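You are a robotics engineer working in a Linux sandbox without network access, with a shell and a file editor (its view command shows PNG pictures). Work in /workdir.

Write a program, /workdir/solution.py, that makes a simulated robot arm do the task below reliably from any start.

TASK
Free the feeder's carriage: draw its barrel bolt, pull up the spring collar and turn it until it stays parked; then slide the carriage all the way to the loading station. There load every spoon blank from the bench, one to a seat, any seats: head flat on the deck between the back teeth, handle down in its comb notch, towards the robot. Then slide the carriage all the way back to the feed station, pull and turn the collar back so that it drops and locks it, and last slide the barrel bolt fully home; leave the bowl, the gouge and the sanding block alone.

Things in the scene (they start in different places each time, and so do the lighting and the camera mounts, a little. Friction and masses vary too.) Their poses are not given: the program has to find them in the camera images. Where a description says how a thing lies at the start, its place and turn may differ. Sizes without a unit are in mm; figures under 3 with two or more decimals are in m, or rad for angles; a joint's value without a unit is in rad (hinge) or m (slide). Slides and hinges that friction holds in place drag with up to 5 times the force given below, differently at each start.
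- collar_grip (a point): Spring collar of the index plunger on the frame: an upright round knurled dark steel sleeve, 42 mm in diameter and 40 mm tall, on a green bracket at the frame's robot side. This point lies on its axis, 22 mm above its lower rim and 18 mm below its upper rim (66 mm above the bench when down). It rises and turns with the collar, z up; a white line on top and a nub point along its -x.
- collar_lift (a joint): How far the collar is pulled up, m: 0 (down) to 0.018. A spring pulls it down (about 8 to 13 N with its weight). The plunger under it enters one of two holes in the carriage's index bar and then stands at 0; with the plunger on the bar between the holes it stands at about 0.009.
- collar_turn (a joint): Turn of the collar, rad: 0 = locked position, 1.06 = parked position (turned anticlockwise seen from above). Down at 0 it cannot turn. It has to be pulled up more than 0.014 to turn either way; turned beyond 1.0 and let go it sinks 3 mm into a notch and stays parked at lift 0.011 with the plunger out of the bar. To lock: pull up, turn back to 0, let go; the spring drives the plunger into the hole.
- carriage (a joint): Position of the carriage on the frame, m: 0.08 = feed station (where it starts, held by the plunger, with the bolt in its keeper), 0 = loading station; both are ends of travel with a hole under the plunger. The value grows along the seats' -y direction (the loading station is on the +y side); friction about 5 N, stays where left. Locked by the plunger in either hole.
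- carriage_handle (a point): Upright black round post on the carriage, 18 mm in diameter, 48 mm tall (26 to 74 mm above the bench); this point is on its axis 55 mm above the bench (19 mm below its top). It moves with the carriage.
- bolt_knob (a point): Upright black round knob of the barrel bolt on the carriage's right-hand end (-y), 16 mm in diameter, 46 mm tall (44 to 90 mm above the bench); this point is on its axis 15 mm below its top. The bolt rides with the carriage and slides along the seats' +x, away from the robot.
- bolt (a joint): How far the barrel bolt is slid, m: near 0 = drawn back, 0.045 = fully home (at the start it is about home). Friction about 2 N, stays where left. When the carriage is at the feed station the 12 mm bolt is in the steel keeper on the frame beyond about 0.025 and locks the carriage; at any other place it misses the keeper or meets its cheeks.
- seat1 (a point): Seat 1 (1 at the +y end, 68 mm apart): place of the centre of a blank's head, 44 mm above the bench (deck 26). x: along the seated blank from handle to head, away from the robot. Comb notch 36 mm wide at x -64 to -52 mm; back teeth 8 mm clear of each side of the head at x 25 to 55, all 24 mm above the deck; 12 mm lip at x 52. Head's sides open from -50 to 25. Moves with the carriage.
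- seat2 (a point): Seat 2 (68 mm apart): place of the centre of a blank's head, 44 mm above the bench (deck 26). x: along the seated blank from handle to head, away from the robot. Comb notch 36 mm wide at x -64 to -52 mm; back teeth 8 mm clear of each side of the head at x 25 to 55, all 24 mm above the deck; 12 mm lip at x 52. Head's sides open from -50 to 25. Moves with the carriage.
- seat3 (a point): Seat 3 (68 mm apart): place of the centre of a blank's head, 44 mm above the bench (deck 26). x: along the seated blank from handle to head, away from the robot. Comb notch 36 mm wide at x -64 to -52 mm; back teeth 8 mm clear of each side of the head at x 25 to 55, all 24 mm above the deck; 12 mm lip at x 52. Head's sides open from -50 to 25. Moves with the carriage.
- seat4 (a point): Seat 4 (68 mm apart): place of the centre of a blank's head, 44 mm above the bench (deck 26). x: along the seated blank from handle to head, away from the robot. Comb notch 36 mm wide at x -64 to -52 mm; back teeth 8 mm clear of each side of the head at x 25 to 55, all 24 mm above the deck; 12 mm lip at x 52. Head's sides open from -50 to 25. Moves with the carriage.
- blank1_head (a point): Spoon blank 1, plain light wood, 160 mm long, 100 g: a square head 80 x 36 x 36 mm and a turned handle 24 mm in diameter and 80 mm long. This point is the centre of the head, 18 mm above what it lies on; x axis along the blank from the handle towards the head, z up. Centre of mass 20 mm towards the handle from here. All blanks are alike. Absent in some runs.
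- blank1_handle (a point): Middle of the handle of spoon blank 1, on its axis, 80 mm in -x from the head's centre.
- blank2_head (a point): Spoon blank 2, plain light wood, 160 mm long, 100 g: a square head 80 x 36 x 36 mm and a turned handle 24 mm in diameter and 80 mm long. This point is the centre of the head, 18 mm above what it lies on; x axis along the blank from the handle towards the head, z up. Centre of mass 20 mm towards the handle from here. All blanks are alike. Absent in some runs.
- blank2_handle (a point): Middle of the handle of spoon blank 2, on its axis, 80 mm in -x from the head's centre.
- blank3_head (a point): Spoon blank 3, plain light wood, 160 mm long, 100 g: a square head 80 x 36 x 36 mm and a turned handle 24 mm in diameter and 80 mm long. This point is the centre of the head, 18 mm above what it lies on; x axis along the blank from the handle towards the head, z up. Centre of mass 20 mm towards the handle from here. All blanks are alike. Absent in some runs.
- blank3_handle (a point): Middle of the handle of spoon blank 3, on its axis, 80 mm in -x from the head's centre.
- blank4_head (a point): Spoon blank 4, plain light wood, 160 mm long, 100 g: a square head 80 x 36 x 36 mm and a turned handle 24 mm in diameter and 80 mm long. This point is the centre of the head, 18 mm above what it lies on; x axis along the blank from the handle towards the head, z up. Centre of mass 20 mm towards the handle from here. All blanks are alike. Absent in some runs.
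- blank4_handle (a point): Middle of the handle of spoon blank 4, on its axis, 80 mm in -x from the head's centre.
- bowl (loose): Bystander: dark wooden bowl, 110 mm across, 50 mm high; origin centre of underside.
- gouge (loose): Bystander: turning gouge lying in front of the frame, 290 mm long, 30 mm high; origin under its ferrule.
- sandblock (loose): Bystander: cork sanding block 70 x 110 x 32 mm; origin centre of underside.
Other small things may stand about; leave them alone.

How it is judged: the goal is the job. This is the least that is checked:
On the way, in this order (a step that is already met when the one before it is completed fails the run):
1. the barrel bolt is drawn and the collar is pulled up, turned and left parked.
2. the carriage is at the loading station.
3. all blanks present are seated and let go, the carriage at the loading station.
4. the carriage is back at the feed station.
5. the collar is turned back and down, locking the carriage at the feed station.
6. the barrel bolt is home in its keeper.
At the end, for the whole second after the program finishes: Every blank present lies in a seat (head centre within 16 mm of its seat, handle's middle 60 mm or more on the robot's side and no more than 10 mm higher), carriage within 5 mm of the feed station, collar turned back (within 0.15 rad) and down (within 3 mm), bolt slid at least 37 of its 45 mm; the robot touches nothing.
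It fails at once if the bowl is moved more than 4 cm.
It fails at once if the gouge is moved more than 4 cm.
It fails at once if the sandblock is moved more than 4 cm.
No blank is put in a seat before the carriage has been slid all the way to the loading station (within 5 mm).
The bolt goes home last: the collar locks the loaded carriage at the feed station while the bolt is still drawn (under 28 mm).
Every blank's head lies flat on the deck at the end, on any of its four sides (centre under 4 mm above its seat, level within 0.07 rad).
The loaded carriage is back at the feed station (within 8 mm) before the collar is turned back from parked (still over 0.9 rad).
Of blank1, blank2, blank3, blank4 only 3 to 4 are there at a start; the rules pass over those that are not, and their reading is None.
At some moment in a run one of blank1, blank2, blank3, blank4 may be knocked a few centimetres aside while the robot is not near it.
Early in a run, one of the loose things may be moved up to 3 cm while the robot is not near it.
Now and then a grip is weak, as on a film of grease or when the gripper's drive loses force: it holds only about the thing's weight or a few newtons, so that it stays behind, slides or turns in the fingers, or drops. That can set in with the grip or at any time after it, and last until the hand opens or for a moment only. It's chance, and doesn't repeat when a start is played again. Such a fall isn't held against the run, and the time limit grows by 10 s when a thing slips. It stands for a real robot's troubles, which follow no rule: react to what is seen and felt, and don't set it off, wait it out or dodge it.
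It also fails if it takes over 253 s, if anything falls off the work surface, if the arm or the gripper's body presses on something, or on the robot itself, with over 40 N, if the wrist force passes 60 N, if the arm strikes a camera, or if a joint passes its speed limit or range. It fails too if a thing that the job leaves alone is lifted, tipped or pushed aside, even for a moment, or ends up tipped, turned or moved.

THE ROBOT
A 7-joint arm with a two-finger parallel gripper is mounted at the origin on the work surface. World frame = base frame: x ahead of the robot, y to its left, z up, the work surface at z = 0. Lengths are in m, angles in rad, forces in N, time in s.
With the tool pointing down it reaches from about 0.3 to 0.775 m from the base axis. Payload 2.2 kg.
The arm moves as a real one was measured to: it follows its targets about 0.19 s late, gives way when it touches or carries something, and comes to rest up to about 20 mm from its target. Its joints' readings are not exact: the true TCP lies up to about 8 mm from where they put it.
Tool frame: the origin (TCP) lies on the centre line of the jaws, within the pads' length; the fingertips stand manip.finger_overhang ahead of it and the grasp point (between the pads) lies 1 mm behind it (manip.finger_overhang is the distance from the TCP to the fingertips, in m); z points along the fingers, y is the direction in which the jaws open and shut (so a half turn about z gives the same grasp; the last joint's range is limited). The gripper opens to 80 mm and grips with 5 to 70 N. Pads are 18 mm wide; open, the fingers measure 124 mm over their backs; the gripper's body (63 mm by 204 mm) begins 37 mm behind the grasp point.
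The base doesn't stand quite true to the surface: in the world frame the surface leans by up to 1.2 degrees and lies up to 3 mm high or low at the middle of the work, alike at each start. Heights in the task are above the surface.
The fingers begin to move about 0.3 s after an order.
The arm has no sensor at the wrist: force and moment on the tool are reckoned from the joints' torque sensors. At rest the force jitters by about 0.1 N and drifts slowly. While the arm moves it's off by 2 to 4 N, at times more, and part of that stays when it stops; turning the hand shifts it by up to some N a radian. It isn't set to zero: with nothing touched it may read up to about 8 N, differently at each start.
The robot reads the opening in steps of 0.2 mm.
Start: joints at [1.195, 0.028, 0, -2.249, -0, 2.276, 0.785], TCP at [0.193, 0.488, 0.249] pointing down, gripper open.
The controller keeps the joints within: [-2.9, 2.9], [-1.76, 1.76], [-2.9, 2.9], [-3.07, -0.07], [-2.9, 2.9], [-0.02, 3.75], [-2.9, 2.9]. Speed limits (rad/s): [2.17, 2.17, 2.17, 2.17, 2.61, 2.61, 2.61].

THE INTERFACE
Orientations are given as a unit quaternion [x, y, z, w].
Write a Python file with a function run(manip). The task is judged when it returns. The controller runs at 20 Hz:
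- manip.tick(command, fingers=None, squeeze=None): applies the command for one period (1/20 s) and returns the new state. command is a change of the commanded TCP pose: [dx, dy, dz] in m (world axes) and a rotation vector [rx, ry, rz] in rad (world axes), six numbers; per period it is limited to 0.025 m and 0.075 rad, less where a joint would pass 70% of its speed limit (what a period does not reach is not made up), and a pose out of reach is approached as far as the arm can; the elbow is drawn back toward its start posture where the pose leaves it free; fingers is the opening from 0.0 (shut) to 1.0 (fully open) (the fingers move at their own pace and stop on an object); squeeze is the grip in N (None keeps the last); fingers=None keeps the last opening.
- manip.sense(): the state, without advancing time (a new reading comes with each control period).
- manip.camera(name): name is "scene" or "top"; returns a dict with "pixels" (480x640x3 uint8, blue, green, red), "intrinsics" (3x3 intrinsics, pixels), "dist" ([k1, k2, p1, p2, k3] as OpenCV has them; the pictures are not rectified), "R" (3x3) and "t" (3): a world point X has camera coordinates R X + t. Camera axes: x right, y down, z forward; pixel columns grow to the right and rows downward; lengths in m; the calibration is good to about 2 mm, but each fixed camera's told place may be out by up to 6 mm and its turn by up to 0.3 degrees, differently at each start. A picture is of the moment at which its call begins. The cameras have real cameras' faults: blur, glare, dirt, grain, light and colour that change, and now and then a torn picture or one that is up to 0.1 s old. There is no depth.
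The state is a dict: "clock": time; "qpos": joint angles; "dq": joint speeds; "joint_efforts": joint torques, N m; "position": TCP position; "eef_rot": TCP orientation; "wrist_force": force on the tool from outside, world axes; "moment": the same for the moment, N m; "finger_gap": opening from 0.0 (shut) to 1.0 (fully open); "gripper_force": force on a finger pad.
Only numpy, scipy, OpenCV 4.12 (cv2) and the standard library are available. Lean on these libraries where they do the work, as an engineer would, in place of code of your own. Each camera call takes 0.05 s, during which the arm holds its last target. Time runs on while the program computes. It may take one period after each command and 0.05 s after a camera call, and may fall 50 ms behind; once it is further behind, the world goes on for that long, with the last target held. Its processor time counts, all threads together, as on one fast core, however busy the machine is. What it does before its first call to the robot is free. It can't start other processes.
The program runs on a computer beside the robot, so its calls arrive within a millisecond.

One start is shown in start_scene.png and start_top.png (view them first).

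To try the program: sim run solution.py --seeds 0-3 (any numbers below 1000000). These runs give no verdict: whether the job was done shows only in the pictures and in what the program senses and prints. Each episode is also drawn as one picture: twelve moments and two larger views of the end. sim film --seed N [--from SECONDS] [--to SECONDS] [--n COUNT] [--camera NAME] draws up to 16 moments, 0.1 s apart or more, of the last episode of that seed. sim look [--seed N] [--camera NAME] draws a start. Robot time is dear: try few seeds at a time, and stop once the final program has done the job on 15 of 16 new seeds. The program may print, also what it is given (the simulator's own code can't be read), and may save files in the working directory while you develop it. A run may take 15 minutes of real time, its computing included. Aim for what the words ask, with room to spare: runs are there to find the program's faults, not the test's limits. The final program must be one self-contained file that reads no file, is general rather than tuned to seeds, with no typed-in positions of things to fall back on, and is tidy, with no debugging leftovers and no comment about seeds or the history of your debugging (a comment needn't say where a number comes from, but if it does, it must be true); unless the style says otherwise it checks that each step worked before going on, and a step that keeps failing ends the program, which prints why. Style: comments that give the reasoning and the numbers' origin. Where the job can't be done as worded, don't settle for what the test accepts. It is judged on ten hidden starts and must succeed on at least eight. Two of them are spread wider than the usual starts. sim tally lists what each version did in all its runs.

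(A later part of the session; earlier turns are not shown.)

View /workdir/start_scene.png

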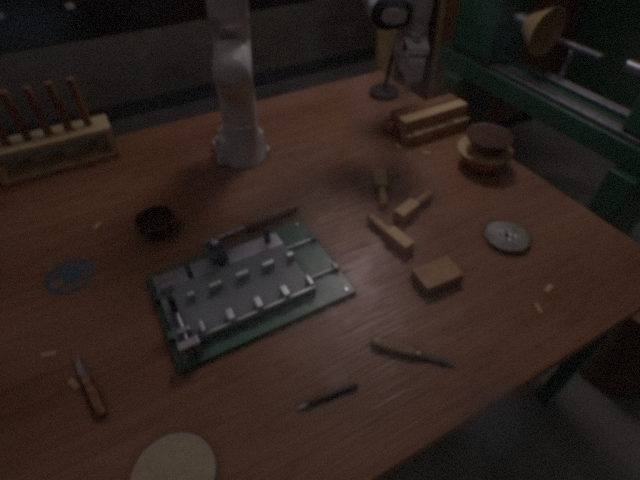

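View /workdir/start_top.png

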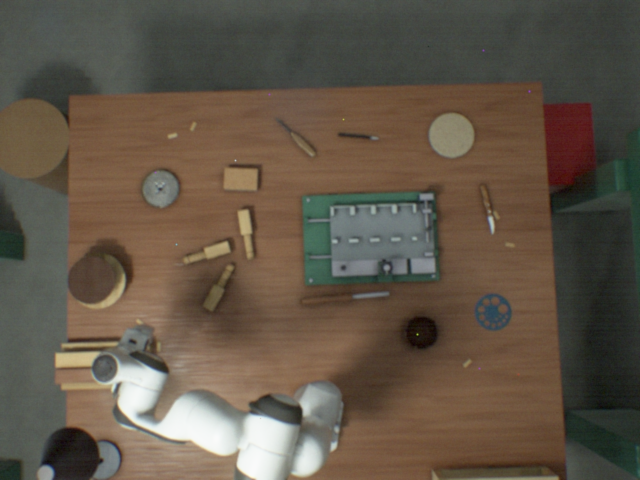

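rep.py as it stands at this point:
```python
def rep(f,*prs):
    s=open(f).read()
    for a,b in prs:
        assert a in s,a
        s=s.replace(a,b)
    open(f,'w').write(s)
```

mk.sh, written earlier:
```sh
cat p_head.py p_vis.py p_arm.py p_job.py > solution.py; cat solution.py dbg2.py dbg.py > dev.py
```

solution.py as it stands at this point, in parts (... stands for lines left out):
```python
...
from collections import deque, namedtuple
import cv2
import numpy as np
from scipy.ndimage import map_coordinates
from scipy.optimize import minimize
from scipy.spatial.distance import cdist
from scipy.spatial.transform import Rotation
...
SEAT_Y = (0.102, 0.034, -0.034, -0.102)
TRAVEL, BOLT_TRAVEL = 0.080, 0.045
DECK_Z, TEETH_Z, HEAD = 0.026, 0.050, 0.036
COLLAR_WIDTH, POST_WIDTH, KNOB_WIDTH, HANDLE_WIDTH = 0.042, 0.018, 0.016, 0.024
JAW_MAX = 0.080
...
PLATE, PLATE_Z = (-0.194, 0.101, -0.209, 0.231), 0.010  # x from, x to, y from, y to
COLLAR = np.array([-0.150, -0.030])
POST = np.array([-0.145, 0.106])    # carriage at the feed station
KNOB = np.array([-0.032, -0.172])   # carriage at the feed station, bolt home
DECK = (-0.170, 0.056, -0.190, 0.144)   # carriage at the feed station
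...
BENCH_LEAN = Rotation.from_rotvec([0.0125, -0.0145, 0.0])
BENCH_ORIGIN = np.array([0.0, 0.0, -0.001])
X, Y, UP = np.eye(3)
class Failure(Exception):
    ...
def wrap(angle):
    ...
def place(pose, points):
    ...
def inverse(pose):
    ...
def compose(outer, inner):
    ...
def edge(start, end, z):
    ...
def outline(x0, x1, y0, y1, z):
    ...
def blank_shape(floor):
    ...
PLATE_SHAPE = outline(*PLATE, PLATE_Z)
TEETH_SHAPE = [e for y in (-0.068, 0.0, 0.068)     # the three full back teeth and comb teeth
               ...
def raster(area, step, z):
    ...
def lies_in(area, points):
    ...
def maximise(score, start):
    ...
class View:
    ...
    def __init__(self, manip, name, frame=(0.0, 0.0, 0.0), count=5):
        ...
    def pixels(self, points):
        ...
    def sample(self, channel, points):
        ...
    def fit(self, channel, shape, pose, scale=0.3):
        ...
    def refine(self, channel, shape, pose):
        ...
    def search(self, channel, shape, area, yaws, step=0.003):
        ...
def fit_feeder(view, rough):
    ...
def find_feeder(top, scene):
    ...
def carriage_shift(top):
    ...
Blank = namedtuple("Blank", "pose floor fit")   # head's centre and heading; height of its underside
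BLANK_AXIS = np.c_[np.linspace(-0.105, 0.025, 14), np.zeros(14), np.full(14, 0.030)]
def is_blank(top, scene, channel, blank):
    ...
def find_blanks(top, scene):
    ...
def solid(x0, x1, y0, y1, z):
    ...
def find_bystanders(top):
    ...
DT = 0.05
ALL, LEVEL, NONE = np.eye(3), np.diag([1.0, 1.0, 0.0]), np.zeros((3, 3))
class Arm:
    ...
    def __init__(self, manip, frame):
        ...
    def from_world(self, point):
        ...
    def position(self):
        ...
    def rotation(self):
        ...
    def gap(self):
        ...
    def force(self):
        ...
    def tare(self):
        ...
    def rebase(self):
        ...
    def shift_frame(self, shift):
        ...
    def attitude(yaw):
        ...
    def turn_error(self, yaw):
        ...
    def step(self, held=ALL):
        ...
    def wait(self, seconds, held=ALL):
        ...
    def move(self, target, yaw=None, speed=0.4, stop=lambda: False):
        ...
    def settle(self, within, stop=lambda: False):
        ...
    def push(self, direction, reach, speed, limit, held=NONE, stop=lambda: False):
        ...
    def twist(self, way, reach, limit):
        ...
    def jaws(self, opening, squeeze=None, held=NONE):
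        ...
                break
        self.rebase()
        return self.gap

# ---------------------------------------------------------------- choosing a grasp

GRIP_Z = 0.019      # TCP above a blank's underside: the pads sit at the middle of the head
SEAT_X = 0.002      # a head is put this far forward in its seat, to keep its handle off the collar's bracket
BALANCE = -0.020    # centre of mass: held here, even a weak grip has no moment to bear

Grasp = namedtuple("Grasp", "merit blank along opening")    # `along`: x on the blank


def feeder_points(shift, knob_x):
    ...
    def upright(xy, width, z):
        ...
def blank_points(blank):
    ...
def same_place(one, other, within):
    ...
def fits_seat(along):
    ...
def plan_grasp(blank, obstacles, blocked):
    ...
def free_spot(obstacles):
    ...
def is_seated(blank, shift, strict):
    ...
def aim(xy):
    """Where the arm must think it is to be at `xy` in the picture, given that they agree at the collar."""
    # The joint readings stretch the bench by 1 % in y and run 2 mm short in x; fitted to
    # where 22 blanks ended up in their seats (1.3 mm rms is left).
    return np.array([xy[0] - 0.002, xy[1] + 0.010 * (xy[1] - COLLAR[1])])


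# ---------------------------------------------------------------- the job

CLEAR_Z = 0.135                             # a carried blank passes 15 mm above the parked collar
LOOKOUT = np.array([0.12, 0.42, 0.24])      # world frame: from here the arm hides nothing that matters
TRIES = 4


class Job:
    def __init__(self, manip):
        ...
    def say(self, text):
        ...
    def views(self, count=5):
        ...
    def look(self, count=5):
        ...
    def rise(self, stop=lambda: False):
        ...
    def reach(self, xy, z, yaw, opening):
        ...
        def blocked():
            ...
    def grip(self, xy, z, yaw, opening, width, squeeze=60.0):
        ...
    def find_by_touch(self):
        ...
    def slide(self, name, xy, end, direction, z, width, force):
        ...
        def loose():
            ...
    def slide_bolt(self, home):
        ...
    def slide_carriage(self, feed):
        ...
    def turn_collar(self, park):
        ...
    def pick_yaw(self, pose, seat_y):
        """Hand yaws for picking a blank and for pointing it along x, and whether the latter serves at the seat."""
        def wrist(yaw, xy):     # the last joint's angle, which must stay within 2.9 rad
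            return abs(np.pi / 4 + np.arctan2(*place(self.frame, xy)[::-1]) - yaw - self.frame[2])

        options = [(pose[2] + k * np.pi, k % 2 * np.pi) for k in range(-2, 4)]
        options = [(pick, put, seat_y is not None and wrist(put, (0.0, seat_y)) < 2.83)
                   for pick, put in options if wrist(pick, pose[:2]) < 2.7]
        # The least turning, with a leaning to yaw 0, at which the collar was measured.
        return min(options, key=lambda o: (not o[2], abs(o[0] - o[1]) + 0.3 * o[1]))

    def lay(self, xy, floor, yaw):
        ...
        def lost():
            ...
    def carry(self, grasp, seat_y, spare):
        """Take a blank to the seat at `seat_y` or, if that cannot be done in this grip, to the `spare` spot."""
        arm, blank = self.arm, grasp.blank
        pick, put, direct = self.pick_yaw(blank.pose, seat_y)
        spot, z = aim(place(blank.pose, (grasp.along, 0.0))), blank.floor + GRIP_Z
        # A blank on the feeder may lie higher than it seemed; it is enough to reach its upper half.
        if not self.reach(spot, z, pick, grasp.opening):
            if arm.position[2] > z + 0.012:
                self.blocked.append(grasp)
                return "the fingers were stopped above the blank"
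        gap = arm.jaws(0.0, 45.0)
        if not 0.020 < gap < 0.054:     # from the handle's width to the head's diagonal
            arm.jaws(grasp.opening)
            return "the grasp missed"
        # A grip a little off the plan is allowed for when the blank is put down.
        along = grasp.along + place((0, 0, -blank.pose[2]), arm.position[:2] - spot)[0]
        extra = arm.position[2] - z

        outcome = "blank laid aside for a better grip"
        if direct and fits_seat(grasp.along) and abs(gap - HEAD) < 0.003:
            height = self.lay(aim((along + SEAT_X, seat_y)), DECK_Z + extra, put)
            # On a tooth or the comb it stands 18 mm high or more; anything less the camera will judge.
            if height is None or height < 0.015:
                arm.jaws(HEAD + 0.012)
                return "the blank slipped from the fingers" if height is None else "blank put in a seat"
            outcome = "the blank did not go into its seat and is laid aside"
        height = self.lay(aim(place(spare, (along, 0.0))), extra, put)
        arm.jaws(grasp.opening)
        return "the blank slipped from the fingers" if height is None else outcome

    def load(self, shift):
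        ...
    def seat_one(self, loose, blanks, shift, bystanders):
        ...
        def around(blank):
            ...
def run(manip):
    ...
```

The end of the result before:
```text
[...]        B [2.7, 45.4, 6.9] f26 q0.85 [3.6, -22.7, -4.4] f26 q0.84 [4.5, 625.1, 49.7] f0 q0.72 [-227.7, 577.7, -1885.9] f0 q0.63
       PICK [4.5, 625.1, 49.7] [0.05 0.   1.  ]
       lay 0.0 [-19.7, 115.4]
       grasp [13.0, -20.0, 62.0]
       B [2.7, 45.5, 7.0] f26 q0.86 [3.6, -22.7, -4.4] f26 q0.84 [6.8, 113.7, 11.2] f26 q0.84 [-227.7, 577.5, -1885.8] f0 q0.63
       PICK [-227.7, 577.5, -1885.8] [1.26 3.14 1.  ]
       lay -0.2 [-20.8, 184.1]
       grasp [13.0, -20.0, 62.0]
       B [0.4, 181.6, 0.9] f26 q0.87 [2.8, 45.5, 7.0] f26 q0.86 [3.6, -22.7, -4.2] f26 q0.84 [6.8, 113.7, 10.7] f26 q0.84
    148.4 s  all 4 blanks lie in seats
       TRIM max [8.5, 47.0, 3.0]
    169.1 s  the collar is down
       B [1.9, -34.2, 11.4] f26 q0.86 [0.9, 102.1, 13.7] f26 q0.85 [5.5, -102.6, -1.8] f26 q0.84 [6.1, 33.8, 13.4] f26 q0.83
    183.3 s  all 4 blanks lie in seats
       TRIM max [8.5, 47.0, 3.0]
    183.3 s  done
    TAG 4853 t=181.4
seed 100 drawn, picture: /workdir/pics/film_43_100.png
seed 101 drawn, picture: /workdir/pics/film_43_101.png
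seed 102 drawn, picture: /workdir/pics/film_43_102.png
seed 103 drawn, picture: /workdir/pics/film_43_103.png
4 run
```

```bash
cd /workdir; cat > reg2.py <<'E'
import re,sys,numpy as np
def parse(f,target):
    out=[];pick=lay=None
    for l in open(f):
        if l.startswith('seed'): seed=int(l.split()[1].strip(':'));pick=lay=None
        elif 'FRAME' in l: fr=[eval(x) for x in re.findall(r'\[.*?\]',l)]
        elif 'PICK' in l: pick=eval(re.findall(r'\[.*?\]',l)[0]); put=float(re.findall(r'\[.*?\]',l)[1][1:-1].split()[1]); lay=None
        elif l.strip().startswith('lay') and 'None' not in l: lay=eval(re.findall(r'\[.*?\]',l)[0])
        elif l.strip().startswith('B ') and pick and lay:
            B=[eval(x) for x in re.findall(r'\[.*?\]',l)]; b=min(B,key=lambda b:abs(b[1]-lay[1])+abs(b[0]))
            if abs(b[1]-lay[1])<10 and lay[1]<200 and pick[1]>240: out.append((seed,pick[0],pick[1],pick[2]/1e3,b[0]-target,put,*fr[1][:2],fr[0][0],fr[0][1]))
            pick=None
    return out
if __name__=='__main__':
  D=np.array(sum([parse(f,0) for f in('o_6-9.txt','o_10.txt','o_11.txt')]+[parse(f,2) for f in('o_13.txt','o_8.txt','o_4.txt','o_100-103.txt')],[]))
  sd,x,y,h,e,put,sx,sy,fx,fy=D.T;c,s=np.cos(h),np.sin(h);u=(y+30)/500;v=(x+150)/200
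  print(len(e),e.mean(),e.std())
  for n,A in(('y',[1+0*h,c*u,s*u]),('xy',[1+0*h,c*u,s*u,c*v,s*v]),('put',[1+0*h,c*u,s*u,c*v,s*v,put/3.14]),('shift',[1+0*h,c*u,s*u,c*v,s*v,c*u*sx/5,c*u*sy/5,s*u*sx/5,s*u*sy/5])):
    A=np.array(A).T;w=np.linalg.lstsq(A,e,rcond=None)[0];print(n,w.round(2),(e-A@w).std().round(2))
  for r in D: print(r[:5].round(1))
E
python3 reg2.py
```

```text
43 1.2372093023255812 2.9556428691819354
y [1.23 2.92 0.55] 1.97
xy [ 0.82  1.89  1.03  2.75 -2.07] 1.69
put [ 0.76  1.92  1.13  2.78 -2.1   0.24] 1.69
shift [ 0.76  1.51  1.84  2.48 -1.79 -1.09  0.24 -0.05 -0.91] 1.6
[6.000e+00 7.390e+01 5.645e+02 1.000e-01 9.500e+00]
[  6.  -91.9 456.6  -1.4   0.8]
[  6.  -41.2 374.5  -1.9  -2.2]
[   7.  -266.6  488.     1.5    2.6]
[   7.  -186.8  457.7    1.2    2.4]
[ 7.000e+00 -5.130e+01  3.994e+02  2.300e+00  1.000e-01]
[  7.  -45.9 310.3   2.8  -0.6]
[   8.  -148.3  502.3   -2.5   -1. ]
[  8.  -52.9 382.2  -2.4   0.6]
[   8.  -246.9  405.8    1.3    3.3]
[   9.  -200.2  599.5   -3.    -1.7]
[   9.  -116.2  512.1    2.     0.9]
[  9.    1.3 479.8  -2.1   0.6]
[  9.   40.5 442.9   0.7   1.1]
[ 10.  -98.2 495.5   2.2   0.7]
[ 10.   60.5 395.5   1.7  -1.1]
[ 11.   10.1 336.6   3.1  -4.8]
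[  11.  -165.7  596.2    2.1   -0.7]
[ 1.100e+01 -3.280e+01  6.952e+02  1.000e-01  5.800e+00]
[ 13.   10.4 308.2   0.    3.1]
[  13.  -132.5  523.1    3.     1.6]
[  13.  -130.3  584.3    0.     3.1]
[   8.  -148.3  502.3   -2.5   -2.3]
[ 8.000e+00 -5.290e+01  3.821e+02 -2.400e+00 -3.000e-01]
[ 8.000e+00 -9.390e+01  5.214e+02  0.000e+00  3.000e-01]
[ 4.000e+00 -6.740e+01  7.156e+02  2.000e+00 -5.000e-01]
[ 4.000e+00 -3.130e+01  4.137e+02  2.000e-01  4.200e+00]
[  4.   -2.  275.3  -0.8   0. ]
[ 100.  -235.4  394.3    2.5    1.4]
[100.  -75.3 380.9  -0.    5.3]
[ 100.  -165.7  578.6    0.6    3.7]
[101.   32.2 315.9  -0.7   2. ]
[ 101.  -239.7  302.6    2.9    1.5]
[ 101.  -151.9  403.    -1.9   -1.8]
[ 101.  -251.7  498.4    1.5    4.8]
[ 102.  -127.1  414.2    1.8    1.7]
[102.  -62.  590.4  -0.6   8.1]
[102.   49.6 348.6  -1.5   3. ]
[ 1.020e+02 -3.165e+02  4.897e+02 -2.200e+00 -3.000e-01]
[103.  -12.7 483.8   3.   -5.6]
[ 103.  -110.6  419.3   -1.1    0.7]
[103.    4.5 625.1   0.    4.8]
[ 103.  -227.7  577.5   -1.9   -1.6]
```

```bash
cd /workdir; cat >> reg2.py <<'E'
  A=np.array([1+0*h,c*u,s*u,c*v*u,s*v*u]).T;w=np.linalg.lstsq(A,e,rcond=None)[0];print('uv',w.round(2),(e-A@w).std().round(2),np.abs(e-A@w).max())
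E
python3 reg2.py | tail -1
```

```text
uv [ 0.71  1.49  1.14  3.66 -2.83] 1.56 4.1750446984330605
```

```bash
cd /workdir; python3 - <<'E'
from rep import rep
s=open('p_job.py').read(); i=s.index('    # The joint readings stretch'); j=s.index('# ---------------------------------------------------------------- the job')
s=s[:i]+'''    # The two drift apart by about 1 % of the way across the bench, much alike at each start.
    # Fitted to where 43 blanks ended up in their seats, which leaves 1.6 mm rms.
    x, y = xy - COLLAR
    return xy + (-0.002 + y * (0.003 + 0.037 * x), y * (0.012 - 0.028 * x))


'''+s[j:]
open('p_job.py','w').write(s)
rep('p_job.py',("SEAT_X = 0.002 ","SEAT_X = 0.0015"),("aim((along + SEAT_X, seat_y))","aim(np.array([along + SEAT_X, seat_y]))"),
("seat_y)) < 2.83)","seat_y)) < 2.75)"),("pose[:2]) < 2.7]","pose[:2]) < 2.68]"),("# the last joint's angle, which must stay within 2.9 rad","# the last joint's angle to about 0.1 rad; its limit is 2.9"))
E
sh mk.sh; cat solution.py; awk 'length>120' solution.py | wc -l
```

```text
"""Unlock the spoon-blank feeder, load it and lock it again.

The cameras find the feeder and the blanks; everything they see is expressed
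relative to the feeder, which cancels most of their calibration error.  The arm
then finds the feeder's collar by touch, which ties its own readings to the same
frame.  Each mechanism is driven to its end stop by force and checked afterwards.

Feeder frame: origin on the bench under the middle of the seat row at the feed
station, x along a seated blank, y towards the loading station.  Units: m, rad, N, s.
"""
from collections import deque, namedtuple

import cv2
import numpy as np
from scipy.ndimage import map_coordinates
from scipy.optimize import minimize
from scipy.spatial.distance import cdist
from scipy.spatial.transform import Rotation

# Sizes from the task description.
SEAT_Y = (0.102, 0.034, -0.034, -0.102)
TRAVEL, BOLT_TRAVEL = 0.080, 0.045
DECK_Z, TEETH_Z, HEAD = 0.026, 0.050, 0.036
COLLAR_WIDTH, POST_WIDTH, KNOB_WIDTH, HANDLE_WIDTH = 0.042, 0.018, 0.016, 0.024
JAW_MAX = 0.080

# The feeder's layout in its own frame, measured in rectified pictures of both
# cameras averaged over 14 starts (the two agree to about 1 mm).
PLATE, PLATE_Z = (-0.194, 0.101, -0.209, 0.231), 0.010  # x from, x to, y from, y to
COLLAR = np.array([-0.150, -0.030])
POST = np.array([-0.145, 0.106])    # carriage at the feed station
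KNOB = np.array([-0.032, -0.172])   # carriage at the feed station, bolt home
DECK = (-0.170, 0.056, -0.190, 0.144)   # carriage at the feed station

# The bench leans alike at each start.  Its plane in the world frame, fitted to five
# fingertip touches: z = -0.001 + 0.0145 x + 0.0125 y.
BENCH_LEAN = Rotation.from_rotvec([0.0125, -0.0145, 0.0])
BENCH_ORIGIN = np.array([0.0, 0.0, -0.001])

X, Y, UP = np.eye(3)


class Failure(Exception):
    """A step that cannot be completed; the message says why."""


def wrap(angle):
    return (angle + np.pi) % (2 * np.pi) - np.pi


def place(pose, points):
    """Points (..., 2 or 3) given in the planar frame pose = (x, y, yaw), in its parent."""
    points = np.asarray(points, float)
    c, s = np.cos(pose[2]), np.sin(pose[2])
    out = points.copy()
    out[..., 0] = pose[0] + c * points[..., 0] - s * points[..., 1]
    out[..., 1] = pose[1] + s * points[..., 0] + c * points[..., 1]
    return out


def inverse(pose):
    return np.r_[place((0, 0, -pose[2]), -np.asarray(pose[:2])), -pose[2]]


def compose(outer, inner):
    return np.r_[place(outer, inner[:2]), wrap(outer[2] + inner[2])]


# ---------------------------------------------------------------- vision
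#
# The pictures are too coarse and too unevenly lit for thresholds, so every thing is
# found by its shape: a list of edges, along each of which the inside must be lighter
# (or greener, or warmer) than the outside.

def edge(start, end, z):
    """Pairs of points 3 mm (a pixel) left and right of an edge, one pair every 4 mm."""
    start, end = np.array(start), np.array(end)
    length = np.linalg.norm(end - start)
    count = max(2, round(length / 0.004))
    along = start + np.outer((np.arange(count) + 0.5) / count, end - start)
    left = np.array([start[1] - end[1], end[0] - start[0]]) * 0.003 / length
    return np.stack([np.c_[along + side * left, np.full(count, z)] for side in (1, -1)])


def outline(x0, x1, y0, y1, z):
    """The edges of a rectangle (-y, +x, +y, -x side), the inside on their left."""
    corners = [(x0, y0), (x1, y0), (x1, y1), (x0, y1)]
    return [edge(corners[i], corners[(i + 1) % 4], z) for i in range(4)]


def blank_shape(floor):
    """Head's side, end and side, then handle's side, end and side, of a blank on `floor`."""
    # Only the upper part of the round handle is well lit, so it looks a little narrower and higher.
    handle = outline(-0.120, -0.044, -0.011, 0.011, floor + 0.022)
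    return outline(-0.040, 0.040, -HEAD / 2, HEAD / 2, floor + HEAD)[:3] + handle[2:] + handle[:1]


PLATE_SHAPE = outline(*PLATE, PLATE_Z)
TEETH_SHAPE = [e for y in (-0.068, 0.0, 0.068)     # the three full back teeth and comb teeth
               for e in (outline(0.025, 0.055, y - 0.008, y + 0.008, TEETH_Z)
                         + outline(-0.064, -0.052, y - 0.016, y + 0.016, TEETH_Z))]


def raster(area, step, z):
    x, y = np.meshgrid(np.arange(area[0], area[1] + 1e-6, step), np.arange(area[2], area[3] + 1e-6, step))
    return np.dstack([x, y, np.full_like(x, z)])


def lies_in(area, points):
    x, y = np.asarray(points)[..., 0], np.asarray(points)[..., 1]
    return (x > area[0]) & (x < area[1]) & (y > area[2]) & (y < area[3])


def maximise(score, start):
    """The pose near `start` with the best score, and that score."""
    simplex = start + np.vstack([np.zeros(3), np.diag([0.003, 0.003, 0.02])])
    best = minimize(lambda p: -score(p), start, method="Nelder-Mead",
                    options=dict(initial_simplex=simplex, xatol=5e-4, fatol=1e-3, maxfev=200))
    return best.x, -best.fun


class View:
    """An averaged picture of one camera, addressed by points of a frame on the bench."""

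    def __init__(self, manip, name, frame=(0.0, 0.0, 0.0), count=5):
        shots = [manip.camera(name) for _ in range(count)]
        self.lens, self.frame = shots[0], np.array(frame)
        self.turn = self.lens["R"] @ BENCH_LEAN.as_matrix()
        self.offset = self.lens["R"] @ BENCH_ORIGIN + self.lens["t"]
        picture = np.mean([shot["pixels"] for shot in shots], axis=0, dtype=np.float32)
        # Differences of logarithms do not depend on the strength of the light.
        blue, green, red = cv2.split(np.log(cv2.GaussianBlur(picture, (0, 0), 0.6) + 8))
        self.channels = dict(bright=(green + blue) / 2,  # blanks against the bench, teeth against the deck
                             green=green - red,         # the base plate against the bench
                             white=blue,                # teeth against the deck and the blanks
                             paint=2 * green - red - blue,  # the base plate against metal and wood
                             cold=blue - red,           # metal against wood
                             wood=0.7 * green + red - blue)  # blanks against the feeder and the bench alike

    def pixels(self, points):
        ray = place(self.frame, points) @ self.turn.T + self.offset
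        xy = ray[..., :2] / ray[..., 2:]
        r2 = (xy ** 2).sum(-1, keepdims=True)
        k1, k2, _, _, k3 = self.lens["dist"]    # both lenses have radial distortion only
        xy = xy * (1 + r2 * (k1 + r2 * (k2 + r2 * k3)))
        return xy * np.diag(self.lens["intrinsics"])[:2] + self.lens["intrinsics"][:2, 2]

    def sample(self, channel, points):
        uv = self.pixels(points)
        return map_coordinates(self.channels[channel], [uv[..., 1], uv[..., 0]], order=1, mode="nearest")

    def fit(self, channel, shape, pose, scale=0.3):
        """Mean contrast (-1 to 1) along the edges; it saturates near `scale`, so no spot dominates."""
        inside, outside = self.sample(channel, place(pose, np.hstack(shape)))
        return np.tanh((inside - outside) / scale).mean()

    def refine(self, channel, shape, pose):
        return maximise(lambda p: self.fit(channel, shape, p), pose)

    def search(self, channel, shape, area, yaws, step=0.003):
        """Rough poses of a shape in an area, best first; its weakest edge counts for a third."""
        grid = raster(area, step, np.hstack(shape)[..., 2].mean())
        picture = self.sample(channel, grid)
        rows, cols = picture.shape
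        size = int(np.hypot(rows, cols))
        best, best_yaw = np.zeros_like(picture), np.zeros_like(picture)
        for yaw in yaws:
            # In a picture turned by the yaw, every edge runs along a row or a column.
            turn = cv2.getRotationMatrix2D((cols / 2, rows / 2), np.degrees(yaw), 1)
            turn[:, 2] += ((size - cols) / 2, (size - rows) / 2)
            turned = cv2.warpAffine(picture, turn, (size, size), borderMode=cv2.BORDER_REPLICATE)
            rise = [np.tanh((np.roll(turned, -2, axis) - np.roll(turned, 2, axis)) / 0.15) for axis in (1, 0)]
            parts = []
            for inside, outside in shape:
                inward = (inside - outside)[0]
                axis = np.argmax(np.abs(inward))
                col, row = np.round((inside + outside).mean(axis=0)[:2] / 2 / step).astype(int)
                cells = int(np.linalg.norm(inside[-1] - inside[0]) / step) | 1
                mean = cv2.blur(rise[axis], (cells, 1) if axis else (1, cells))
                parts.append(np.roll(mean if inward[axis] > 0 else -mean, (-row, -col), axis=(0, 1)))
            score = (2 * sum(parts) / len(parts) + np.minimum.reduce(parts)) / 3
            score = cv2.warpAffine(score, turn, (cols, rows), flags=cv2.INTER_LINEAR | cv2.WARP_INVERSE_MAP)
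            best_yaw[score > best] = yaw
            best = np.maximum(best, score)
        peaks = np.argwhere((best == cv2.dilate(best, np.ones((9, 9)))) & (best > 0.3))
        return [np.r_[grid[r, c, :2], best_yaw[r, c]] for r, c in sorted(peaks, key=lambda p: -best[tuple(p)])[:24]]


def fit_feeder(view, rough):
    """Fit the plate's outline, then also the white teeth, which are what a blank must meet."""
    pose, _ = view.refine("green", PLATE_SHAPE, rough)
    return maximise(lambda p: view.fit("green", PLATE_SHAPE, p) + view.fit("bright", TEETH_SHAPE, p), pose)[0]


def find_feeder(top, scene):
    """The feeder's pose as each camera sees it; the two differ by their calibration errors."""
    for rough in top.search("green", PLATE_SHAPE, (0.10, 1.05, -0.75, 0.60), np.arange(-0.6, 0.61, 0.04), 0.005)[:3]:
        above = fit_feeder(top, rough)
        if top.fit("green", PLATE_SHAPE, above, 0.1) > 0.7:
            starts = above + raster((-0.02, 0.02, -0.02, 0.02), 0.005, 0.0).reshape(-1, 3)
            return above, fit_feeder(scene, max(starts, key=lambda p: scene.fit("green", PLATE_SHAPE, p)))
    raise Failure("the feeder is not to be seen")


def carriage_shift(top):
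    """How far the carriage is from the feed station."""
    # The teeth give the exact place but repeat every seat, so the deck's ends against the
    # plate's paint, whose shadows blur them by a few mm, first give the rough one.
    spans = ((-0.045, -0.005), (-0.165, -0.125))    # clear of the rails and stops
    ends = ([edge((x0, DECK[3]), (x1, DECK[3]), DECK_Z) for x0, x1 in spans]
            + [edge((x1, DECK[2]), (x0, DECK[2]), DECK_Z) for x0, x1 in spans])
    rough = max(np.arange(-0.010, TRAVEL + 0.010, 0.002), key=lambda s: top.fit("paint", ends, (0, s, 0)))
    return max(rough + np.arange(-0.020, 0.020, 0.0005), key=lambda s: top.fit("white", TEETH_SHAPE, (0, s, 0)))


Blank = namedtuple("Blank", "pose floor fit")   # head's centre and heading; height of its underside
BLANK_AXIS = np.c_[np.linspace(-0.105, 0.025, 14), np.zeros(14), np.full(14, 0.030)]


def is_blank(top, scene, channel, blank):
    """A blank shows all its edges from above; one taken end for end lacks at least one side."""
    shape = blank_shape(blank.floor)
    parts = np.array([top.fit(channel, [e], blank.pose, 0.1) for e in shape])
    weakest_side = parts[[0, 2, 3, 5]].min()
    if parts.mean() < 0.65 or weakest_side < 0.45:
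        return False
    # The bolt on its bed has much the same outline, but it is as grey as the index bar.
    if blank.floor:
        metal = np.median(top.sample("cold", raster((-0.165, -0.130, -0.100, 0.140), 0.005, DECK_Z)))
        if np.median(top.sample("cold", place(blank.pose, BLANK_AXIS + UP * blank.floor))) > metal - 0.1:
            return False
    # Unless the outline is beyond doubt, the other camera must see it too, give or take their disagreement.
    nearby = blank.pose + raster((-0.012, 0.012, -0.012, 0.012), 0.004, 0.0).reshape(-1, 3)
    return (parts.mean() > 0.9 and weakest_side > 0.85) or max(scene.fit(channel, shape, p, 0.1) for p in nearby) > 0.5


def find_blanks(top, scene):
    """Every blank within reach, on the bench or on the feeder."""
    searches = (("bright", (-0.50, 0.35, -0.35, 0.90), (0.0,)),
                ("wood", (-0.32, 0.22, -0.33, 0.36), (PLATE_Z, DECK_Z, 0.038, TEETH_Z)))
    found = []
    for channel, area, floors in searches:
        shape = blank_shape(np.mean(floors))
        for pose in top.search(channel, shape, area, np.radians(range(-180, 180, 6))):
            on_feeder = lies_in(PLATE, place(pose, BLANK_AXIS)).any()
            world = place(top.frame, pose[:2])
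            # Behind x = 0.2 the picture shows the waiting arm rather than the bench.
            if on_feeder != (channel == "wood") or world[0] < 0.2 or np.linalg.norm(world) > 0.82:
                continue
            # Only the two ends fix it lengthwise, and a light edge nearby, such as the lip, can catch one.
            pose, _ = top.refine(channel, shape, pose)
            pose = max((compose(pose, (x, 0.0, 0.0)) for x in np.arange(-0.014, 0.015, 0.002)),
                       key=lambda p: top.fit(channel, shape, p))
            guesses = []
            for floor in floors:
                pose, fit = top.refine(channel, blank_shape(floor), pose)
                guesses.append(Blank(pose, floor, fit))
            # Only the oblique camera can tell at which height it lies.
            blank = max(guesses, key=lambda b: scene.fit(channel, blank_shape(b.floor), b.pose))
            if is_blank(top, scene, channel, blank):
                found.append(blank)
    blanks = []
    for blank in sorted(found, key=lambda b: -b.fit):
        axis = place(blank.pose, BLANK_AXIS)
        if all(lies_in((-0.12, 0.04, -0.018, 0.018), place(inverse(b.pose), axis)).mean() < 0.4 for b in blanks):
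            blanks.append(blank)
    return blanks[:len(SEAT_Y)]


def solid(x0, x1, y0, y1, z):
    """Points that cover the top of a box."""
    x, y = np.meshgrid(*(np.linspace(a, b, int((b - a) / 0.008) + 2) for a, b in ((x0, x1), (y0, y1))))
    return np.c_[x.ravel(), y.ravel(), np.full(x.size, z)]


def find_bystanders(top):
    """Points on the sanding block and the gouge, the two that lie where the fingers pick."""
    # The gouge's handle looks like the bench, so it is found by its blade (about 105 x 16 mm)
    # and taken to go on for its full length to either side.
    things = (("bright", (-0.035, 0.035, -0.055, 0.055, 0.032), (-0.035, 0.035, -0.055, 0.055, 0.032),
               (-0.35, 0.40, PLATE[3], 0.85), np.radians(range(-90, 90, 6))),
              ("cold", (-0.008, 0.008, -0.052, 0.052, 0.015), (-0.016, 0.016, -0.240, 0.240, 0.030),
               (-0.42, PLATE[0] - 0.005, -0.25, 0.35), np.radians(range(-30, 31, 3))))
    points = [np.empty((0, 3))]
    for channel, seen, whole, area, yaws in things:
        shape = outline(*seen)
        poses = [top.refine(channel, shape, rough)[0] for rough in top.search(channel, shape, area, yaws)[:3]]
        if poses:
            points.append(place(max(poses, key=lambda p: top.fit(channel, shape, p, 0.1)), solid(*whole)))
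< truncated lines 290-524 >
...it meets 6 mm back.
    back, ahead, at_teeth, at_comb = (0.003, 0.009, 0.0055, 0.0045) if strict else (0.011, 0.011, 0.0085, 0.007)
    head, front, neck = place(blank.pose, [(0.0, 0.0), (0.035, 0.0), (-0.058, 0.0)]) - (0.0, shift)
    return (-back < head[0] < ahead and neck[0] < head[0]
            and any(abs(front[1] - y) < at_teeth and abs(neck[1] - y) < at_comb for y in SEAT_Y))


def aim(xy):
    """Where the arm must think it is to be at `xy` in the picture, given that they agree at the collar."""
    # The two drift apart by about 1 % of the way across the bench, much alike at each start.
    # Fitted to where 43 blanks ended up in their seats, which leaves 1.6 mm rms.
    x, y = xy - COLLAR
    return xy + (-0.002 + y * (0.003 + 0.037 * x), y * (0.012 - 0.028 * x))


# ---------------------------------------------------------------- the job

CLEAR_Z = 0.135                             # a carried blank passes 15 mm above the parked collar
LOOKOUT = np.array([0.12, 0.42, 0.24])      # world frame: from here the arm hides nothing that matters
TRIES = 4


class Job:
    def __init__(self, manip):
        self.manip = manip
        self.frames = find_feeder(View(manip, "top"), View(manip, "scene"))
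        self.frame = np.mean(self.frames, axis=0)
        self.count = max(3, len(find_blanks(*self.views())))    # there are three or four
        self.arm = Arm(manip, self.frame)
        self.knob, self.post = KNOB, POST   # where the two are now
        self.blocked = []                   # grasps that could not be reached

    def say(self, text):
        print(f"{self.manip.sense()['clock']:5.1f} s  {text}")

    def views(self, count=5):
        return [View(self.manip, name, frame, count) for name, frame in zip(("top", "scene"), self.frames)]

    def look(self, count=5):
        """Take the arm out of the cameras' way and take pictures."""
        self.rise()
        self.arm.move(self.arm.from_world(LOOKOUT), np.clip(self.arm.yaw, 0.6, 2.2), speed=0.45)
        self.arm.wait(0.2)
        return self.views(count)

    def rise(self, stop=lambda: False):
        arm = self.arm
        # Slowly, since a brisk lift swings the hand 10 mm sideways.
        return arm.goal[2] > CLEAR_Z - 0.001 or arm.move(np.r_[arm.goal[:2], CLEAR_Z], speed=0.12, stop=stop)

    def reach(self, xy, z, yaw, opening):
        """Bring the open fingers down around something; False if they are stopped on the way."""
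        arm = self.arm
        if np.linalg.norm(arm.goal[:2] - xy) > 0.02:
            self.rise()
            arm.opening = opening
            arm.move(np.r_[xy, CLEAR_Z], yaw)
        else:
            arm.jaws(opening, held=ALL)
            arm.move(np.r_[xy, arm.goal[2]], yaw)
        arm.settle(0.003)
        arm.tare()

        def blocked():
            return arm.force[2] > 7.0    # the reading is up to 4 N off while the arm moves

        # Slowly over the last 35 mm, where a fingertip can land on something.
        if (arm.move(np.r_[xy, min(z + 0.035, arm.goal[2])], speed=0.15, stop=blocked)
                and arm.move(np.r_[xy, z], speed=0.06, stop=blocked) and arm.settle(0.002, stop=blocked)):
            arm.tare()
            return True
        arm.rebase()
        return False

    def grip(self, xy, z, yaw, opening, width, squeeze=60.0):
        """Take hold of a part of the feeder, which draws the hand onto its axis."""
        if not self.reach(xy, z, yaw, opening):
            self.rise()
            return False
        # The gap is wider if only one finger touches, and narrower if the pads' edges do.
        return 0.7 * width < self.arm.jaws(0.0, squeeze) < width + 0.002

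    def find_by_touch(self):
        """Grip the collar from two sides: each grip tells where its axis is along the jaws."""
        arm = self.arm
        for yaw in (0.75, -0.75):     # nearly square to each other, and clear of the nub
            for _ in range(TRIES):
                if self.grip(COLLAR, 0.070, yaw, JAW_MAX, COLLAR_WIDTH, squeeze=40.0):
                    break
            else:
                raise Failure("the collar is not where the cameras show it")
            jaw_axis = np.array([-np.sin(yaw), np.cos(yaw), 0.0])
            arm.shift_frame(jaw_axis * (jaw_axis[:2] @ (arm.position[:2] - COLLAR)))
        arm.jaws(JAW_MAX)

    def slide(self, name, xy, end, direction, z, width, force):
        """Push a knob at `xy` against its stop at `end`, with up to `force`; returns where it is left."""
        arm = self.arm
        # The jaws open along the way, so the push does not rely on friction.
        yaw = -np.pi / 2 if direction[0] else 0.0
        opening = width + 0.030

        def loose():
            return abs(arm.gap - width) > 0.004

        for _ in range(TRIES):
            stopped = False
            if self.grip(xy, z, yaw, opening, width):
                # Briskly to near the end, gently onto the stop.
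                way = (end - arm.position[:2]) @ direction[:2]
                stopped = (arm.push(direction, way - 0.012, 0.05, force, stop=loose)
                           or arm.push(direction, 0.020, 0.03, force, stop=loose))
                arm.rebase()
                arm.goal = arm.goal + 0.008 * direction     # let go still leaning that way, not to drag it back
                arm.wait(0.3, NONE)
                xy = end + direction[:2] * ((arm.position[:2] - end) @ direction[:2])
            arm.jaws(opening)
            short = (end - xy) @ direction[:2]
            if stopped and abs(short) < 0.004:
                self.say(f"the {name} is at its stop")
                return xy
            self.say(f"the {name} did not meet its stop ({short * 1000:.0f} mm to go)")
            opening = JAW_MAX
        raise Failure(f"the {name} does not reach its stop")

    def slide_bolt(self, home):
        # It drags with up to 10 N.
        self.knob = self.slide("bolt", self.knob, KNOB - (0 if home else BOLT_TRAVEL, 0),
                               X if home else -X, 0.075, KNOB_WIDTH, force=20.0)

    def slide_carriage(self, feed):
        # It drags with up to 25 N; the wrist must stay under 60 N.
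        self.post = self.slide("carriage", self.post, POST + (0, 0 if feed else TRAVEL),
                               -Y if feed else Y, 0.062, POST_WIDTH, force=34.0)

    def turn_collar(self, park):
        """Pull the collar up, turn it to a stop and lower it; how far it sinks tells its state."""
        arm = self.arm
        # Either way the fingers start clear of the nub, wherever the collar stands.
        yaw, way, z = (0.0, 1, 0.068) if park else (0.55, -1, 0.077)
        # From its top stop it sinks 4 mm when turned part way, 7 mm when parked, 9 mm onto the
        # bar and 18 mm into a hole.  The arm reads 1.3 mm more, as its pull turns into a push.
        least, most = (0.0070, 0.0100) if park else (0.0165, 0.0215)
        for _ in range(TRIES):
            sunk = None
            if self.grip(COLLAR, z, yaw, 0.066, COLLAR_WIDTH, squeeze=70.0):
                # 21 N is well over the spring's 13 N; turning it reads as up to 0.6 N m.
                if arm.push(UP, 0.023, 0.04, 21.0):
                    arm.twist(way, 1.06, 1.5)
                    top = arm.position[2]
                    if arm.push(-UP, 0.022, 0.04, 3.0):
                        sunk = top - arm.position[2]
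                arm.rebase()
            arm.jaws(0.066)
            if sunk is not None and least < sunk < most:
                self.say("the collar is parked" if park else "the collar is down")
                return
            self.say("the collar slipped" if sunk is None else f"the collar sank {sunk * 1000:.0f} mm")
            if not park and sunk is not None and 0.009 < sunk < 0.012:
                self.slide_carriage(feed=True)      # the plunger stands on the bar, beside its hole
            z = 0.072
        raise Failure("the collar does not " + ("stay parked" if park else "lock"))

    def pick_yaw(self, pose, seat_y):
        """Hand yaws for picking a blank and for pointing it along x, and whether the latter serves at the seat."""
        def wrist(yaw, xy):     # the last joint's angle to about 0.1 rad; its limit is 2.9
            return abs(np.pi / 4 + np.arctan2(*place(self.frame, xy)[::-1]) - yaw - self.frame[2])

        options = [(pose[2] + k * np.pi, k % 2 * np.pi) for k in range(-2, 4)]
        options = [(pick, put, seat_y is not None and wrist(put, (0.0, seat_y)) < 2.75)
                   for pick, put in options if wrist(pick, pose[:2]) < 2.68]
        # The least turning, with a leaning to yaw 0, at which the collar was measured.
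        return min(options, key=lambda o: (not o[2], abs(o[0] - o[1]) + 0.3 * o[1]))

    def lay(self, xy, floor, yaw):
        """Carry the held blank to `xy` and lower it towards `floor`; how far above it rests, None if lost."""
        arm = self.arm

        def lost():
            return arm.gap < 0.015

        if not (self.rise(lost) and arm.move(np.r_[xy, CLEAR_Z], yaw, stop=lost) and arm.settle(0.003, lost)):
            return None
        arm.tare()
        # Line up just above the teeth, then feel the way down.
        z = floor + GRIP_Z
        if arm.move(np.r_[xy, z + 0.036], speed=0.12, stop=lambda: arm.force[2] > 7.0):
            arm.settle(0.0015, stop=lambda: arm.force[2] > 7.0)
            arm.push(-UP, 0.046, 0.03, 6.0, LEVEL, lost)
        arm.rebase()
        return None if lost() else arm.position[2] - z

    def carry(self, grasp, seat_y, spare):
        """Take a blank to the seat at `seat_y` or, if that cannot be done in this grip, to the `spare` spot."""
        arm, blank = self.arm, grasp.blank
        pick, put, direct = self.pick_yaw(blank.pose, seat_y)
        spot, z = aim(place(blank.pose, (grasp.along, 0.0))), blank.floor + GRIP_Z
        # A blank on the feeder may lie higher than it seemed; it is enough to reach its upper half.
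        if not self.reach(spot, z, pick, grasp.opening):
            if arm.position[2] > z + 0.012:
                self.blocked.append(grasp)
                return "the fingers were stopped above the blank"
        gap = arm.jaws(0.0, 45.0)
        if not 0.020 < gap < 0.054:     # from the handle's width to the head's diagonal
            arm.jaws(grasp.opening)
            return "the grasp missed"
        # A grip a little off the plan is allowed for when the blank is put down.
        along = grasp.along + place((0, 0, -blank.pose[2]), arm.position[:2] - spot)[0]
        extra = arm.position[2] - z

        outcome = "blank laid aside for a better grip"
        if direct and fits_seat(grasp.along) and abs(gap - HEAD) < 0.003:
            height = self.lay(aim(np.array([along + SEAT_X, seat_y])), DECK_Z + extra, put)
            # On a tooth or the comb it stands 18 mm high or more; anything less the camera will judge.
            if height is None or height < 0.015:
                arm.jaws(HEAD + 0.012)
                return "the blank slipped from the fingers" if height is None else "blank put in a seat"
            outcome = "the blank did not go into its seat and is laid aside"
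        height = self.lay(aim(place(spare, (along, 0.0))), extra, put)
        arm.jaws(grasp.opening)
        return "the blank slipped from the fingers" if height is None else outcome

    def load(self, shift):
        """Look, move one blank, and look again, until the camera shows them all seated.

        `shift` is the carriage's distance from the feed station.  The hand ends up clear of everything.
        """
        seated, doubts, nudges = [], 0, 0
        for _ in range(3 * len(SEAT_Y)):
            top, scene = self.look(5 + 5 * doubts)
            if abs(carriage_shift(top) - shift) > 0.003:
                nudges += 1
                if not shift or nudges > 2:
                    raise Failure("the carriage is not seen at its station")
                self.slide_carriage(feed=False)
                continue
            blanks = find_blanks(top, scene)
            self.count = max(self.count, len(blanks))
            # Straighten whatever is not well seated, as long as the carriage has yet to move and there
            # is time: of the 253 s, a blank takes 20 s and locking up 40 s.
            strict = shift > 0 and self.manip.sense()["clock"] < 165
            loose = [blank for blank in blanks if not is_seated(blank, shift, strict)]
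            if len(blanks) - len(loose) >= self.count:
                self.say(f"all {self.count} blanks lie in seats")
                return
            if loose:
                # A blank dropped on top of others hides them, so fall back on where they were last seen.
                if len(blanks) == self.count:
                    seated = [blank for blank in blanks if is_seated(blank, shift, strict)]
                else:
                    blanks += [b for b in seated if not any(same_place(b, other, 0.015) for other in blanks)]
                self.say(self.seat_one(loose, blanks, shift, find_bystanders(top)))
            else:
                doubts += 1
                if doubts == TRIES:
                    raise Failure(f"only {len(blanks)} of {self.count} blanks are to be seen")
        raise Failure("the blanks keep failing to go into their seats")

    def seat_one(self, loose, blanks, shift, bystanders):
        """Choose the loose blank that is easiest to get at and a seat for it, and take it there."""
        fixed = np.vstack([feeder_points(shift, self.knob[0]), bystanders])

        def around(blank):
            return np.vstack([fixed] + [blank_points(b) for b in blanks if b is not blank])

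        # One that lies astray on the feeder is in the others' way, so it goes first.
        grasp = max((plan_grasp(blank, around(blank), self.blocked) for blank in loose),
                    key=lambda g: (g.blank.floor > 0, g.merit))
        # Far seats first, so that nothing is carried over a seated blank; with three blanks
        # seat 4, beside the collar and the bolt, stays empty.
        taken = [place(b.pose, BLANK_AXIS) for b in blanks if b is not grasp.blank]
        free = (SEAT_Y[seat] + shift for seat in ((3, 2, 1, 0) if self.count == 4 else (2, 1, 0, 3)))
        seat_y = next((y for y in free if not lies_in((-0.12, 0.04, y - 0.03, y + 0.03),
                                                      np.reshape(taken, (-1, 3))).any()), None)
        return self.carry(grasp, seat_y, free_spot(around(grasp.blank)))


def run(manip):
    try:
        job = Job(manip)
        job.find_by_touch()
        job.slide_bolt(home=False)
        job.turn_collar(park=True)
        job.slide_carriage(feed=False)
        job.load(TRAVEL)
        job.slide_carriage(feed=True)
        job.turn_collar(park=False)
        job.slide_bolt(home=True)
        job.load(0.0)   # a last look, which also puts back a blank that has been knocked since
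        job.say("done")
    except Failure as failure:
        print(f"Stopped: {failure}.")
0
```

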